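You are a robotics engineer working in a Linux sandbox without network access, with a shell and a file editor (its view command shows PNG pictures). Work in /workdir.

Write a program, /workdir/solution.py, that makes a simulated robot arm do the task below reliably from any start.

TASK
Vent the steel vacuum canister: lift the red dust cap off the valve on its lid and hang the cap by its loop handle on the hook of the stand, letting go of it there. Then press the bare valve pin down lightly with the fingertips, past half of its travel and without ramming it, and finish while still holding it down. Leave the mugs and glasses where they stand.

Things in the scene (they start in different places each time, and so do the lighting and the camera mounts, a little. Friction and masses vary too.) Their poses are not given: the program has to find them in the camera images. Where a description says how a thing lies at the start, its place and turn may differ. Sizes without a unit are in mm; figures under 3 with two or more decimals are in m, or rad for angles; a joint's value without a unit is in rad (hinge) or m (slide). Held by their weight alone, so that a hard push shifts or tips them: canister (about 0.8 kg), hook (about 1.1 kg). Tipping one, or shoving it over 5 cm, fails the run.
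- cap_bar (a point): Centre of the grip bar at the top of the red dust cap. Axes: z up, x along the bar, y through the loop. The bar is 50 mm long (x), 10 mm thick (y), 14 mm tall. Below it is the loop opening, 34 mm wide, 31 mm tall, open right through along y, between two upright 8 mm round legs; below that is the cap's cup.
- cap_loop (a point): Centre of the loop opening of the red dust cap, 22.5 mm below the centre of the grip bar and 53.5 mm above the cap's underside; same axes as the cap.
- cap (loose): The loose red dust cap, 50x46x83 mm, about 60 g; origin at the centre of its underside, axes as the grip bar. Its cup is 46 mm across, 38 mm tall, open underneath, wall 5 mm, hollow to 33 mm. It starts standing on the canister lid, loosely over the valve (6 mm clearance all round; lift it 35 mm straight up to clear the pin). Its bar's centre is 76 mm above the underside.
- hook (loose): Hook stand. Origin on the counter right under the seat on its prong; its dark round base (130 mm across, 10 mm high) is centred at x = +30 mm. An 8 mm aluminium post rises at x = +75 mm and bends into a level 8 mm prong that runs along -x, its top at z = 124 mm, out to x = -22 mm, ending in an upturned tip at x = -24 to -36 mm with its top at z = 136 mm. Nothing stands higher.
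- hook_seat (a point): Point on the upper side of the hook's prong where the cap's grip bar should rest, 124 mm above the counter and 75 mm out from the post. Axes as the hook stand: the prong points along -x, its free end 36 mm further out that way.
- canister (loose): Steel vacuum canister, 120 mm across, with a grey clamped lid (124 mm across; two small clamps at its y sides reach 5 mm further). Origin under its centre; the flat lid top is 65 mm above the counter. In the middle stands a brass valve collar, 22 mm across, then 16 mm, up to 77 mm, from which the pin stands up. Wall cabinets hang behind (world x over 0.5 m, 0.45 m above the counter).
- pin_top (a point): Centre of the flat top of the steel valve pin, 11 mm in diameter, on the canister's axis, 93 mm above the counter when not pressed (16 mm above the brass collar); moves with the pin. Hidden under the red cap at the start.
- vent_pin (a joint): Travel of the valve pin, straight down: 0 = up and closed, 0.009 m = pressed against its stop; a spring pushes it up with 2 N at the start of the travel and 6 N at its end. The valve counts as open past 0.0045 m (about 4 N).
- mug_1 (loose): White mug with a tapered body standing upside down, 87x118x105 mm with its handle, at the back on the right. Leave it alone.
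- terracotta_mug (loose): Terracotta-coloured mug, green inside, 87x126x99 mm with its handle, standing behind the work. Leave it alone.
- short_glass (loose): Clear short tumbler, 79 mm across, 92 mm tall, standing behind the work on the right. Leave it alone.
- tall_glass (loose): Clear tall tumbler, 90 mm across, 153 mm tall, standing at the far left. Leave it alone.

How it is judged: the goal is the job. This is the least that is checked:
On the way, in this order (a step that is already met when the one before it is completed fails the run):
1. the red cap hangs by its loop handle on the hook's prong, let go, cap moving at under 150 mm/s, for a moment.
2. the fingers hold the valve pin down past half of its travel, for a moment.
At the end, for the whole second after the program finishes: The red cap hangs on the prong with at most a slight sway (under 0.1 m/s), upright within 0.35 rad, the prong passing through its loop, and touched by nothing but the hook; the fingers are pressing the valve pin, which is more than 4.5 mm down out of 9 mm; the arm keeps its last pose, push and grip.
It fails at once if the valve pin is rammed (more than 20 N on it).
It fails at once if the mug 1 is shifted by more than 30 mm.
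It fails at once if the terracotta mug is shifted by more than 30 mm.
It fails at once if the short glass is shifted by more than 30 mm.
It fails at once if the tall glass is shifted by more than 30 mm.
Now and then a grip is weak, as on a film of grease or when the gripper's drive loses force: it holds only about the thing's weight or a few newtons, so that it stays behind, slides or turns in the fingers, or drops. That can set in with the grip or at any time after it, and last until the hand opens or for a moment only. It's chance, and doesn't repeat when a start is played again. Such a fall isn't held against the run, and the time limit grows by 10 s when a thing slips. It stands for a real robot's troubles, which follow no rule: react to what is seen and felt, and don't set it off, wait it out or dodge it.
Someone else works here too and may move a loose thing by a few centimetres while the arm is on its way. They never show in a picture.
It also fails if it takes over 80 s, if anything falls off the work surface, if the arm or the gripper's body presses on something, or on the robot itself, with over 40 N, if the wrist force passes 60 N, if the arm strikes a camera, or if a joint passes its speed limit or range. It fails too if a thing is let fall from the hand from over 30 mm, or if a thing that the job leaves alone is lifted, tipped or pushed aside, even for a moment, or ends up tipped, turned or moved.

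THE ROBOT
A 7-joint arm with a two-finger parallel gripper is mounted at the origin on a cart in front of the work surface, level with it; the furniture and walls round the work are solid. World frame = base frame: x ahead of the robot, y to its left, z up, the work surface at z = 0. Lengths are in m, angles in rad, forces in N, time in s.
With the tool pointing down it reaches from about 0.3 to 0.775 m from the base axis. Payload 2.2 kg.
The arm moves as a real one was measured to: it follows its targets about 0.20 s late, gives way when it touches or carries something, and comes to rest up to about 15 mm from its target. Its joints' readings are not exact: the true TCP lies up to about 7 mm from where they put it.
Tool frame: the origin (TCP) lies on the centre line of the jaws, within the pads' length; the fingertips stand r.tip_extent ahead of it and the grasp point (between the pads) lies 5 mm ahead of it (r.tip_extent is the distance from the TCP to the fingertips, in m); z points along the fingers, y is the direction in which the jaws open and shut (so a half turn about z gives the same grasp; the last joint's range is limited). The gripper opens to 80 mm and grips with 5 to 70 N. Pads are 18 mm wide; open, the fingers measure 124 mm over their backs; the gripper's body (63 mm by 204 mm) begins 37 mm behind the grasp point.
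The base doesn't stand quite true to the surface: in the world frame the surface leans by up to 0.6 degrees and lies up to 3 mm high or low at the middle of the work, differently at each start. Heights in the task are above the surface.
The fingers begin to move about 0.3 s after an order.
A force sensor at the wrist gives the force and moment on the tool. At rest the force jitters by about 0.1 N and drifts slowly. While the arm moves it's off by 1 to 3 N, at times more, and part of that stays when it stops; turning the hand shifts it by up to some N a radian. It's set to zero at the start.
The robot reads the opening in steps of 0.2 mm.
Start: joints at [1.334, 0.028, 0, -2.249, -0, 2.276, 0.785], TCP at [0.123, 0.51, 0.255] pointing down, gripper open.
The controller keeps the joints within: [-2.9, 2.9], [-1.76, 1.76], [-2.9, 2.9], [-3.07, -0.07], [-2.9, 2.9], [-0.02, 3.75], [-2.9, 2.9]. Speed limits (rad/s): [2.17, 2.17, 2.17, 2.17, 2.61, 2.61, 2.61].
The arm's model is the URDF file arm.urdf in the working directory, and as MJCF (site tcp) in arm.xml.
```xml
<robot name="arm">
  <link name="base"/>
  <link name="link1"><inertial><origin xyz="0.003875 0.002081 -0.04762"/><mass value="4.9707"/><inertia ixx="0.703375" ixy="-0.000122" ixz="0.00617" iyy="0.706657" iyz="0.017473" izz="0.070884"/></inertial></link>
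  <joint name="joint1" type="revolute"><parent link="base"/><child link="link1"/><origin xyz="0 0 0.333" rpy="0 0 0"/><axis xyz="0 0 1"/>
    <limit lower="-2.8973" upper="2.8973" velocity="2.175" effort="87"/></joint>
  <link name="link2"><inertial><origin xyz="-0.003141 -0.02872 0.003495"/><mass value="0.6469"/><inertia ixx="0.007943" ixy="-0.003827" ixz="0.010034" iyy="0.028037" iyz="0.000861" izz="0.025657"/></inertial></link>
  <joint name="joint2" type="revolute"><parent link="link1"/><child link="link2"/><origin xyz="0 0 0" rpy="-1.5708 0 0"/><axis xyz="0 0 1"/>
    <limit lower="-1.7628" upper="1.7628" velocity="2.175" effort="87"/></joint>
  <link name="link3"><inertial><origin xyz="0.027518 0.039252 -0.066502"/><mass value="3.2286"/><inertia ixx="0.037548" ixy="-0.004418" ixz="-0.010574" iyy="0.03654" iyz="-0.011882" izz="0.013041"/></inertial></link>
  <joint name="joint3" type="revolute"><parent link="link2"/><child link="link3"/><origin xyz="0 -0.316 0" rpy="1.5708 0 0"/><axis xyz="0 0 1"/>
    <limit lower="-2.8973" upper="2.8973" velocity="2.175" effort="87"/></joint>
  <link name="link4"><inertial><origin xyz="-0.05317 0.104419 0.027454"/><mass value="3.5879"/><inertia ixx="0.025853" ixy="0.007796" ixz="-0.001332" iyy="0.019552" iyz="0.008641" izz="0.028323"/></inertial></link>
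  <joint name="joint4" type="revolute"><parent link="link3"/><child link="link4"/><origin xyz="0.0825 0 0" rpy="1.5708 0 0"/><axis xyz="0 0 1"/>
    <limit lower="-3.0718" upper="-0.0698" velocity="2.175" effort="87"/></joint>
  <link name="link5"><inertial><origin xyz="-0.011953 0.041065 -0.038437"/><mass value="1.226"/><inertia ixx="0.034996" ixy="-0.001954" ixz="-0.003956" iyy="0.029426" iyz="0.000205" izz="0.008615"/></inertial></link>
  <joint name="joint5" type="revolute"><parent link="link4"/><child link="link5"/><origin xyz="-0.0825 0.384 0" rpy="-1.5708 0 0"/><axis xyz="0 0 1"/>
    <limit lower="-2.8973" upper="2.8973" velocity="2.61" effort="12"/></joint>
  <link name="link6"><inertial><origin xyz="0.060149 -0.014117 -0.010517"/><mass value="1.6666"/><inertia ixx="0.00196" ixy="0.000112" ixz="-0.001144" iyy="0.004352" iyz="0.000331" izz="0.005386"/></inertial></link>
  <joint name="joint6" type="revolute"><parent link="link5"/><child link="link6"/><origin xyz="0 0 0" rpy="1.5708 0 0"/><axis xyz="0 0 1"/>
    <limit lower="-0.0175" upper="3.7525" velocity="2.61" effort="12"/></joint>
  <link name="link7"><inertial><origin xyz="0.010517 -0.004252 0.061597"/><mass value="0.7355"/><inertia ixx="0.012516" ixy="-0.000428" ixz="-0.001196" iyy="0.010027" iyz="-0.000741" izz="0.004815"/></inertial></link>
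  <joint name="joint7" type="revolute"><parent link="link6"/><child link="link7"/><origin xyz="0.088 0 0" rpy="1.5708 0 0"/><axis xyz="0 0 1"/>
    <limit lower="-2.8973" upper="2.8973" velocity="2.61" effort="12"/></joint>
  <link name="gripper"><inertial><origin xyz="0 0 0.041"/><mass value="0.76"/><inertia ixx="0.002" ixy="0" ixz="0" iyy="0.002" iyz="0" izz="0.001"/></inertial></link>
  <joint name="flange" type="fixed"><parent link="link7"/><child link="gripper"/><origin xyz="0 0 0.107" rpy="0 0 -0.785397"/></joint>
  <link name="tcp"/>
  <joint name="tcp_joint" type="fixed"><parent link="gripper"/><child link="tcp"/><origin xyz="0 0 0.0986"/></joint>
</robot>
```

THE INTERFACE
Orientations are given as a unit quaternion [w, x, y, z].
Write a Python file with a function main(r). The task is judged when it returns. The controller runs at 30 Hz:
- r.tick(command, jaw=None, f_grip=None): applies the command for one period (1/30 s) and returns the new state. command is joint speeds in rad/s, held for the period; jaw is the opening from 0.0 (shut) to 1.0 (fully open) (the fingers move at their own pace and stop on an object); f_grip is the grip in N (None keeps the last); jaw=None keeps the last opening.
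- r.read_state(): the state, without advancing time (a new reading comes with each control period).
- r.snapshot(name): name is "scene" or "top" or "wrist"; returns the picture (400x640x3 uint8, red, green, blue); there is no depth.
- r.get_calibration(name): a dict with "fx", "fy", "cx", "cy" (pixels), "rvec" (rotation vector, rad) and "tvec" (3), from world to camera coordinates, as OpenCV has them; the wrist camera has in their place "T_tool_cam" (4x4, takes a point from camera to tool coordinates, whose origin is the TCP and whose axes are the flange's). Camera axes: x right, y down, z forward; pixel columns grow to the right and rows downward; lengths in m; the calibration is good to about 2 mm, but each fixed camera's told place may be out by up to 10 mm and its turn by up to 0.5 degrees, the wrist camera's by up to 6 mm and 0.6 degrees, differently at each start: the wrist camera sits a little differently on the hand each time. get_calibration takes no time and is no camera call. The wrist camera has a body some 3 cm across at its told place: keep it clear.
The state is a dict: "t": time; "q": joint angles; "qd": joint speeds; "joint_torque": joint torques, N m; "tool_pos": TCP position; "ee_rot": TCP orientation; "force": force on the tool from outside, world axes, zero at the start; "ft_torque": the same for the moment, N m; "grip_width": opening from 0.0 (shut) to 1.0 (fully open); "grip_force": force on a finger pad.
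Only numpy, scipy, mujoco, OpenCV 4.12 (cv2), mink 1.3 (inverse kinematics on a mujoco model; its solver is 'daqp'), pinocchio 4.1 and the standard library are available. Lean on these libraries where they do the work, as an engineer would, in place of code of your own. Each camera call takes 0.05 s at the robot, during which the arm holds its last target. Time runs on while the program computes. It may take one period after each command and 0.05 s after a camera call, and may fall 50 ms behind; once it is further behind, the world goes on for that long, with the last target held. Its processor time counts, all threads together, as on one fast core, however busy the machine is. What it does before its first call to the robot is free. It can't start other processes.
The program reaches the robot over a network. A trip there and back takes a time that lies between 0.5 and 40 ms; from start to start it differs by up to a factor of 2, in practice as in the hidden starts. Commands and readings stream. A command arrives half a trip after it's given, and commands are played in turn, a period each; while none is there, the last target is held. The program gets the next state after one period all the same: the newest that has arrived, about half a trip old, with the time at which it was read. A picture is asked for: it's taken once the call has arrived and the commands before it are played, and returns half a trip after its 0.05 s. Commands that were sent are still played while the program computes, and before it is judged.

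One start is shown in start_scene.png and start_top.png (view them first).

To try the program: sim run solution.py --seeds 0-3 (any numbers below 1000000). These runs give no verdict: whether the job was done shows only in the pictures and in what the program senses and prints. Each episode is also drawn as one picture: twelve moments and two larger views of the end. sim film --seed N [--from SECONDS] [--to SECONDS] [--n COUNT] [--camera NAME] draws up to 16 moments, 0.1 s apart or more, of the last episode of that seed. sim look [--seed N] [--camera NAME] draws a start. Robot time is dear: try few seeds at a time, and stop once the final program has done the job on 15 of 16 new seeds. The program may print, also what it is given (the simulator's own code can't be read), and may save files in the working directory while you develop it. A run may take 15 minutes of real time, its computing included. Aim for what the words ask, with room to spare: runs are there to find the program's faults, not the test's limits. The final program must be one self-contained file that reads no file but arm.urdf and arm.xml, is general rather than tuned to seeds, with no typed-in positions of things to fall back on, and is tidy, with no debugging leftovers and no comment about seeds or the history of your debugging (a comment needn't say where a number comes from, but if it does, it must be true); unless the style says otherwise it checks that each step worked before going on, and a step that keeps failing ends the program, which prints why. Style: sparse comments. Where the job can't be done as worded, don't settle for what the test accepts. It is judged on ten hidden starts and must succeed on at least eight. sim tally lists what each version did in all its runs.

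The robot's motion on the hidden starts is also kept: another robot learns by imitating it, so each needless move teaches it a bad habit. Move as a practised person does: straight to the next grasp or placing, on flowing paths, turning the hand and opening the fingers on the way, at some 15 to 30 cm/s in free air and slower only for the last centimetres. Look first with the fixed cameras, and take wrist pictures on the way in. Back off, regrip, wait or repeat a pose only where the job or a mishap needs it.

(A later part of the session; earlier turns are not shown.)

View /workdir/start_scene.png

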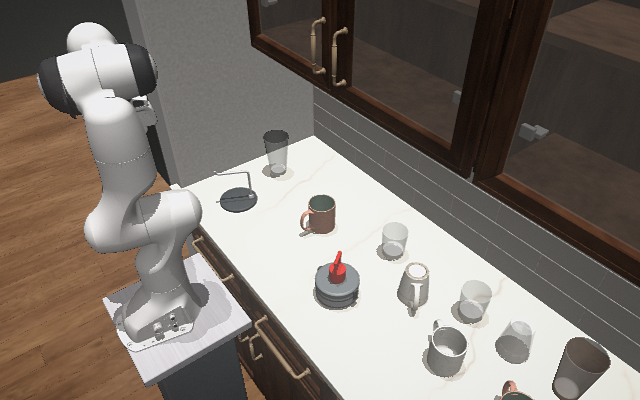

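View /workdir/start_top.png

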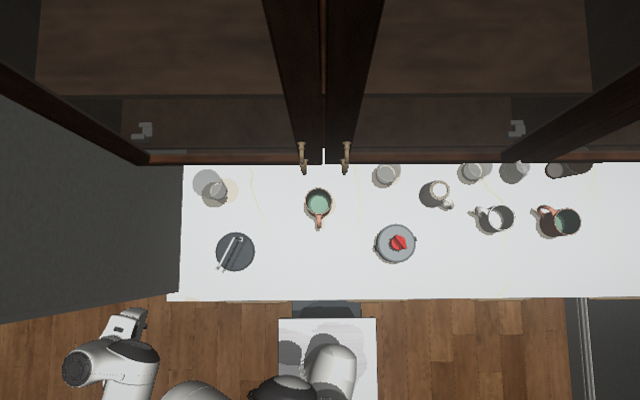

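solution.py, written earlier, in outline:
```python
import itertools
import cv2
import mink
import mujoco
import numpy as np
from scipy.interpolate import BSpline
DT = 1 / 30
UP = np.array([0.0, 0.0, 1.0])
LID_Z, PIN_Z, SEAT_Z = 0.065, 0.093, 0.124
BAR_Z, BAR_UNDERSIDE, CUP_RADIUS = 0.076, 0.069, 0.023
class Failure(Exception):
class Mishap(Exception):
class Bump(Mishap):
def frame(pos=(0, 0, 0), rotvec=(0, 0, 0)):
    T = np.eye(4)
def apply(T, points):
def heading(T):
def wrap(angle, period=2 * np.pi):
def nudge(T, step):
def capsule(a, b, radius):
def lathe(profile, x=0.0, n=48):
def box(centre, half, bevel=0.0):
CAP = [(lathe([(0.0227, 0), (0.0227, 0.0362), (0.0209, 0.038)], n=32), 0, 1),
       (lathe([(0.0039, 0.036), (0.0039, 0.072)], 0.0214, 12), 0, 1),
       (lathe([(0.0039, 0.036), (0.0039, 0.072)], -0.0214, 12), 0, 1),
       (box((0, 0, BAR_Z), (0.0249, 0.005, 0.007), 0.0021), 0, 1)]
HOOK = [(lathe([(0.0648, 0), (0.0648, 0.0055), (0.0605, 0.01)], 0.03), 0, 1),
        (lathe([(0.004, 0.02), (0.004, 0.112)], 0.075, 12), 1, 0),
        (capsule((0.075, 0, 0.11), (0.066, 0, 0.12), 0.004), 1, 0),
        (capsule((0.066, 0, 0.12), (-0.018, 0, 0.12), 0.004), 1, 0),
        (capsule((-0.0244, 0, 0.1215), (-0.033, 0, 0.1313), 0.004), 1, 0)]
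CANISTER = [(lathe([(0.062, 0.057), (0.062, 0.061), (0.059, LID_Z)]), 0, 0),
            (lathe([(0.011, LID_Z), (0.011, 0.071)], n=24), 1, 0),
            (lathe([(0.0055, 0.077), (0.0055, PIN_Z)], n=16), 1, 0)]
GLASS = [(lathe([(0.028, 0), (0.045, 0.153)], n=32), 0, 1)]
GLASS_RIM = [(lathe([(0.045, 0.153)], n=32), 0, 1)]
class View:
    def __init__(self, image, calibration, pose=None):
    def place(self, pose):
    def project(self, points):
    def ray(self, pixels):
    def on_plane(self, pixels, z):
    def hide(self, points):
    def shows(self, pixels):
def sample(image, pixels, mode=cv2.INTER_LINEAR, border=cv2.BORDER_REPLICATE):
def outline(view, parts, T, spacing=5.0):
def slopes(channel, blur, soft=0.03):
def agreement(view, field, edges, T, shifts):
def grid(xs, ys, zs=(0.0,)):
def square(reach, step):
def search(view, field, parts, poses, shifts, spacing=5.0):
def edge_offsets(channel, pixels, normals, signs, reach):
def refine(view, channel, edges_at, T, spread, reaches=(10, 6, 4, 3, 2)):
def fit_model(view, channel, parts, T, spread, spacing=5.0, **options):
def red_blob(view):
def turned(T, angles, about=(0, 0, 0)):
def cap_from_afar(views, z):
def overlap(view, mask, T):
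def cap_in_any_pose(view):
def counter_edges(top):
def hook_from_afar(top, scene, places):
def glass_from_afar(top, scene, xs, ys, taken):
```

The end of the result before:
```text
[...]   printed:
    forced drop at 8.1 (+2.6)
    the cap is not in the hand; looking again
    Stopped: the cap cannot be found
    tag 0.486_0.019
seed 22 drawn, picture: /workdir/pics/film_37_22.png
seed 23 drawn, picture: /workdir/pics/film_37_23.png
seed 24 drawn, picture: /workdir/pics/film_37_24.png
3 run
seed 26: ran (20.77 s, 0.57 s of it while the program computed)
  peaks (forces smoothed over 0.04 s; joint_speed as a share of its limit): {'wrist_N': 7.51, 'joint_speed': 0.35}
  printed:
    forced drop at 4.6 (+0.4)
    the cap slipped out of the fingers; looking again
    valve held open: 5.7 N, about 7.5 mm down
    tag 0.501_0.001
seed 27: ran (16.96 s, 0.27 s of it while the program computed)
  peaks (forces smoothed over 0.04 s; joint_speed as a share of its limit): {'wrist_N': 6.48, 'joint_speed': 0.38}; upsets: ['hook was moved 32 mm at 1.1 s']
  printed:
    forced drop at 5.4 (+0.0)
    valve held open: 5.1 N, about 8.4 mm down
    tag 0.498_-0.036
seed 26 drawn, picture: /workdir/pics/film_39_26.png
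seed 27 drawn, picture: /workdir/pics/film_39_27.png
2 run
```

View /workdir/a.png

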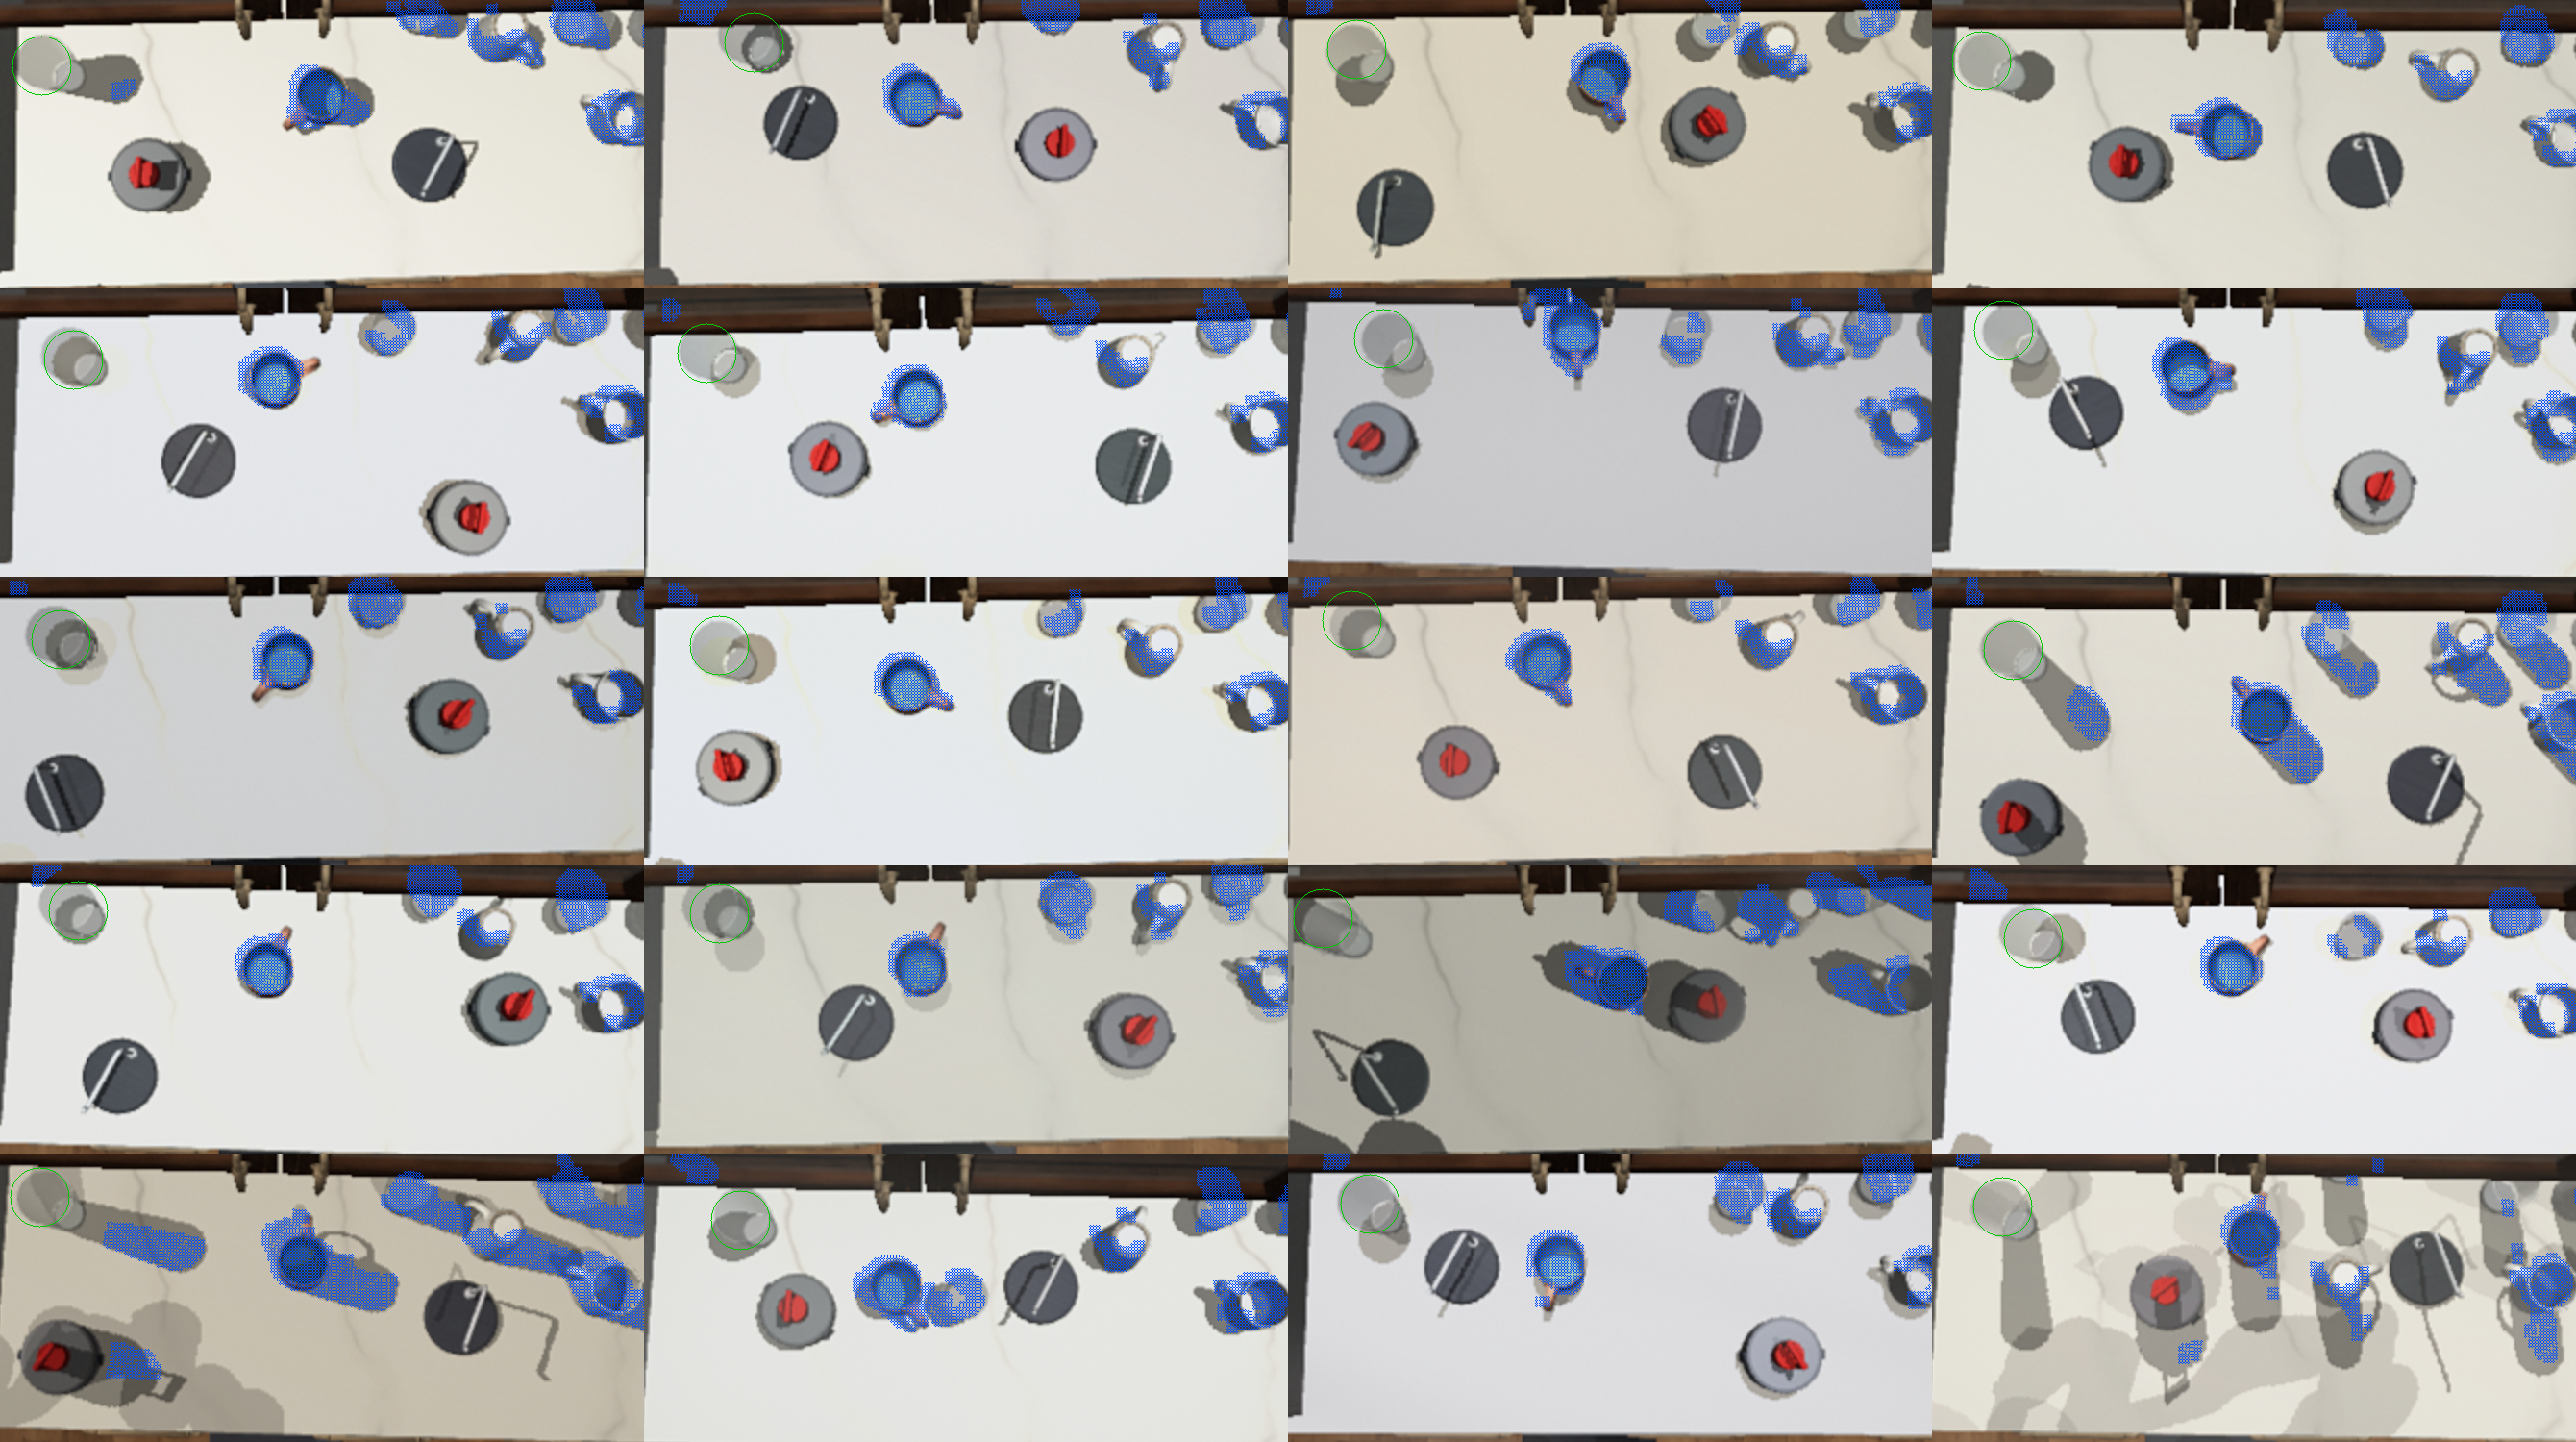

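```bash
cd /workdir; python an.py 0.486_0.019 0.499_-0.039 | cut -c1-130|tail -52; cat > t12.py <<'E'
from solution import *
import pickle
L=pickle.load(open('d/r0.499_-0.039.pkl','rb'))
class R:
    tip_extent=.0136;k=-1
    get_calibration=lambda s,n:L['cal'][n]
    def snapshot(s,n):s.k+=1;return L['pics'][s.k][1]
    read_state=lambda s:L['pics'][0][2]
j=Job(R());print(j.room.glass,j.room.hook[:3,3],j.room.canister[:3,3])
k,_,pose,*_=L['fits'][-1];v=View(L['pics'][k][1],L['cal']['wrist'],pose);c=cap_in_any_pose(v);print(c.round(3))
g,e,y=j.choose_grasp(c);print(g,e,y,[j.room.clearance(g[None],s[None],clutter_top=0).round(3)[0] for s in j.spheres(.078)])
E
python t12.py
```

View /workdir/a.png

```text
d/r0.486_0.019.pkl
3 wrist 3.91 CAP [ 329.2 -311.2   66.2] [-0.   0.  33.5] fit 0.19 tcp [ 370. -251.  246.] w 44.9
3 wrist 3.91 CAP [ 340.8 -327.2   63.1] [-0.  -0.  33.5] fit 0.93 tcp [ 370. -251.  246.] w 44.9
4 wrist 4.26 CAP [ 340.1 -327.    62.6] [-0.1 -0.  33. ] fit 0.88 tcp [ 340. -312.  218.] w 44.9
5 wrist 8.14 CAP [-0.3  0.  82. ] [179.9   0.2   1.2] fit 0.97 tcp [372. 203. 250.] w 9.8
5 wrist 8.14 HOOK [440.  219.1   7. ] [  0.8  -0.2 -28.8] fit 0.83 tcp [372. 203. 250.] w 9.8
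6 wrist 8.60 CAP [ 0.6 -0.7 81.9] [179.9   0.2   2.3] fit 0.03 tcp [369. 263. 218.] w 5.6
6 wrist 8.60 CAP [-48.8  -0.1  89. ] [1.752e+02 1.000e-01 4.110e+01] fit 0.07 tcp [369. 263. 218.] w 5.6
7 wrist 9.85 CAP [ 456.9  118.2 -114.2] [-4.1 29.  -8.9] fit 0.34 tcp [379. 250. 212.] w 6.6
7 wrist 9.85 CAP [454.3 123.8 -72. ] [ 13.8  32.9 123.7] fit 0.30 tcp [379. 250. 212.] w 6.6
7 wrist 9.85 CAP [453.3 117.2 -96.8] [ 25.4  28.1 117.8] fit 0.28 tcp [379. 250. 212.] w 6.6
7 wrist 9.85 CAP [457.3 133.6 -70. ] [ 38.5  15.6 163. ] fit 0.30 tcp [379. 250. 212.] w 6.6
7 wrist 9.85 CAP [452.6 141.4 -73.5] [94.3 11.6 71.3] fit 0.21 tcp [379. 250. 212.] w 6.6
7 wrist 9.85 CAP [439.3 140.7 -42.3] [97.5 26.6 85. ] fit 0.39 tcp [379. 250. 212.] w 6.6
7 wrist 9.85 CAP [455.5 124.5 -64.5] [ -27.5  -23.4 -165.3] fit 0.35 tcp [379. 250. 212.] w 6.6
7 wrist 9.85 CAP [ 459.7  129.9 -104.9] [  3.8  29.1 -17.3] fit 0.20 tcp [379. 250. 212.] w 6.6
10 wrist 11.12 CAP [405.6 143.7 -65.6] [103.7 -18.   88.3] fit 0.26 tcp [448. 177. 199.] w 77.9
10 wrist 11.12 CAP [417.4 122.5 -66.4] [ 37.5  19.5 140.5] fit 0.30 tcp [448. 177. 199.] w 77.9
10 wrist 11.12 CAP [402.5 127.9 -62.1] [100.3  27.4  86.4] fit 0.31 tcp [448. 177. 199.] w 77.9
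10 wrist 11.12 CAP [410.9 116.6 -93. ] [-2.7 26.1 11.9] fit 0.38 tcp [448. 177. 199.] w 77.9
10 wrist 11.12 CAP [423.8 130.6 -67.7] [ 14.9  29.7 105.3] fit 0.37 tcp [448. 177. 199.] w 77.9
10 wrist 11.12 CAP [411.3 118.1 -94.4] [  0.9  29.7 -17.4] fit 0.21 tcp [448. 177. 199.] w 77.9
10 wrist 11.12 CAP [421.3 125.5 -58.6] [ 35.5  27.  161.3] fit 0.27 tcp [448. 177. 199.] w 77.9
10 wrist 11.12 CAP [432.6 105.4 -78.2] [-30.2  16.6  98.5] fit 0.33 tcp [448. 177. 199.] w 77.9
13 wrist 11.90 CAP [424.3 147.6 -26.2] [ 34.8  13.1 139.5] fit 0.38 tcp [450. 164. 198.] w 77.9
13 wrist 11.90 CAP [411.7 156.6 -39.2] [104.3  -0.5  77.2] fit 0.22 tcp [450. 164. 198.] w 77.9
13 wrist 11.90 CAP [399.5 153.3 -32.3] [93.  28.9 81.6] fit 0.30 tcp [450. 164. 198.] w 77.9
13 wrist 11.90 CAP [421.2 142.3 -50.6] [ -6.2  29.8 -35.2] fit 0.38 tcp [450. 164. 198.] w 77.9
13 wrist 11.90 CAP [409.8 151.9 -17.6] [108.   11.3  97.6] fit 0.22 tcp [450. 164. 198.] w 77.9
13 wrist 11.90 CAP [428.3 144.6 -29.9] [ 16.8  26.1 118.2] fit 0.17 tcp [450. 164. 198.] w 77.9
13 wrist 11.90 CAP [422.8 144.9 -39.7] [-2.2 29.6  5.1] fit 0.25 tcp [450. 164. 198.] w 77.9
13 wrist 11.90 CAP [413.9 157.4 -37.8] [100.3  17.2  68.8] fit 0.41 tcp [450. 164. 198.] w 77.9
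16 wrist 12.60 CAP [424.3 144.5 -37.8] [ -1.5  30.7 -16.4] fit 0.30 tcp [446. 163. 199.] w 77.9
16 wrist 12.60 CAP [428.4 148.9 -17.3] [ 26.4  19.8 127. ] fit 0.26 tcp [446. 163. 199.] w 77.9
16 wrist 12.60 CAP [405.1 158.7 -17.2] [92.7 28.9 80.5] fit 0.34 tcp [446. 163. 199.] w 77.9
16 wrist 12.60 CAP [412.3 156.2 -12.6] [107.5  14.5  89.7] fit 0.28 tcp [446. 163. 199.] w 77.9
16 wrist 12.60 CAP [412.3 162.2 -19.3] [105.2  -1.7  81.1] fit 0.20 tcp [446. 163. 199.] w 77.9
16 wrist 12.60 CAP [430.4 149.4 -19.3] [ 23.5  26.2 113.2] fit 0.27 tcp [446. 163. 199.] w 77.9
16 wrist 12.60 CAP [415.5 166.3 -17.9] [99.  15.7 70.4] fit 0.36 tcp [446. 163. 199.] w 77.9
16 wrist 12.60 CAP [420.9 153.9 -20.5] [ 0.1 31.7  7. ] fit 0.36 tcp [446. 163. 199.] w 77.9
d/r0.499_-0.039.pkl
3 wrist 2.06 CAP [331.7 363.9  70. ] [ -0.   -0.1 -32.1] fit 0.93 tcp [279. 323. 244.] w 77.9
4 wrist 2.38 CAP [332.8 363.9  66.9] [ -0.2  -0.1 -32.5] fit 0.89 tcp [328. 364. 211.] w 77.9
8 wrist 8.67 CAP [383.4 287.8  34.4] [ 47.3 120.4  84. ] fit 0.86 tcp [401. 308. 200.] w 77.9
8 wrist 8.67 CAP [380.4 286.5  20. ] [ 50.1 109.6  95.8] fit 0.83 tcp [401. 308. 200.] w 77.9
8 wrist 8.67 CAP [380.6 286.4  20.1] [ 59.2 108.  100.4] fit 0.82 tcp [401. 308. 200.] w 77.9
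8 wrist 8.67 CAP [380.4 286.6  20.8] [ 45.4 110.1  93.1] fit 0.82 tcp [401. 308. 200.] w 77.9
8 wrist 8.67 CAP [383.7 287.7  35. ] [ 46.6 120.8  83.7] fit 0.85 tcp [401. 308. 200.] w 77.9
8 wrist 8.67 CAP [380.7 286.5  20.9] [ 65.9 106.7 104.1] fit 0.76 tcp [401. 308. 200.] w 77.9
8 wrist 8.67 CAP [378.5 287.   15.1] [ 24.4 109.6  85.2] fit 0.59 tcp [401. 308. 200.] w 77.9
8 wrist 8.67 CAP [380.6 286.3  19.9] [ 49.7 110.2  95.5] fit 0.82 tcp [401. 308. 200.] w 77.9
[0.58  0.376 0.   ] [ 0.38880922 -0.3067394   0.        ] [ 3.32350802e-01  3.68211021e-01 -2.77555756e-17]
[[-0.707  0.114  0.698  0.38 ]
 [ 0.708  0.119  0.696  0.287]
 [-0.004  0.986 -0.165  0.021]
 [ 0.     0.     0.     1.   ]]
[ 0.43346448  0.33945531  0.01319735  0.78472565 -0.39040969] True -0.3490658503988659 [np.float64(-0.016), np.float64(-0.016), np.float64(-0.009), np.float64(0.008), np.float64(0.027), np.float64(0.048), np.float64(0.068), np.float64(0.059), np.float64(0.051), np.float64(0.009), np.float64(0.013), np.float64(0.021), np.float64(0.034), np.float64(0.049), np.float64(0.05), np.float64(0.041), np.float64(0.036), np.float64(0.035), np.float64(0.002), np.float64(0.026), np.float64(0.004), np.float64(0.022), np.float64(0.012), np.float64(0.027), np.float64(-0.011)]
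```

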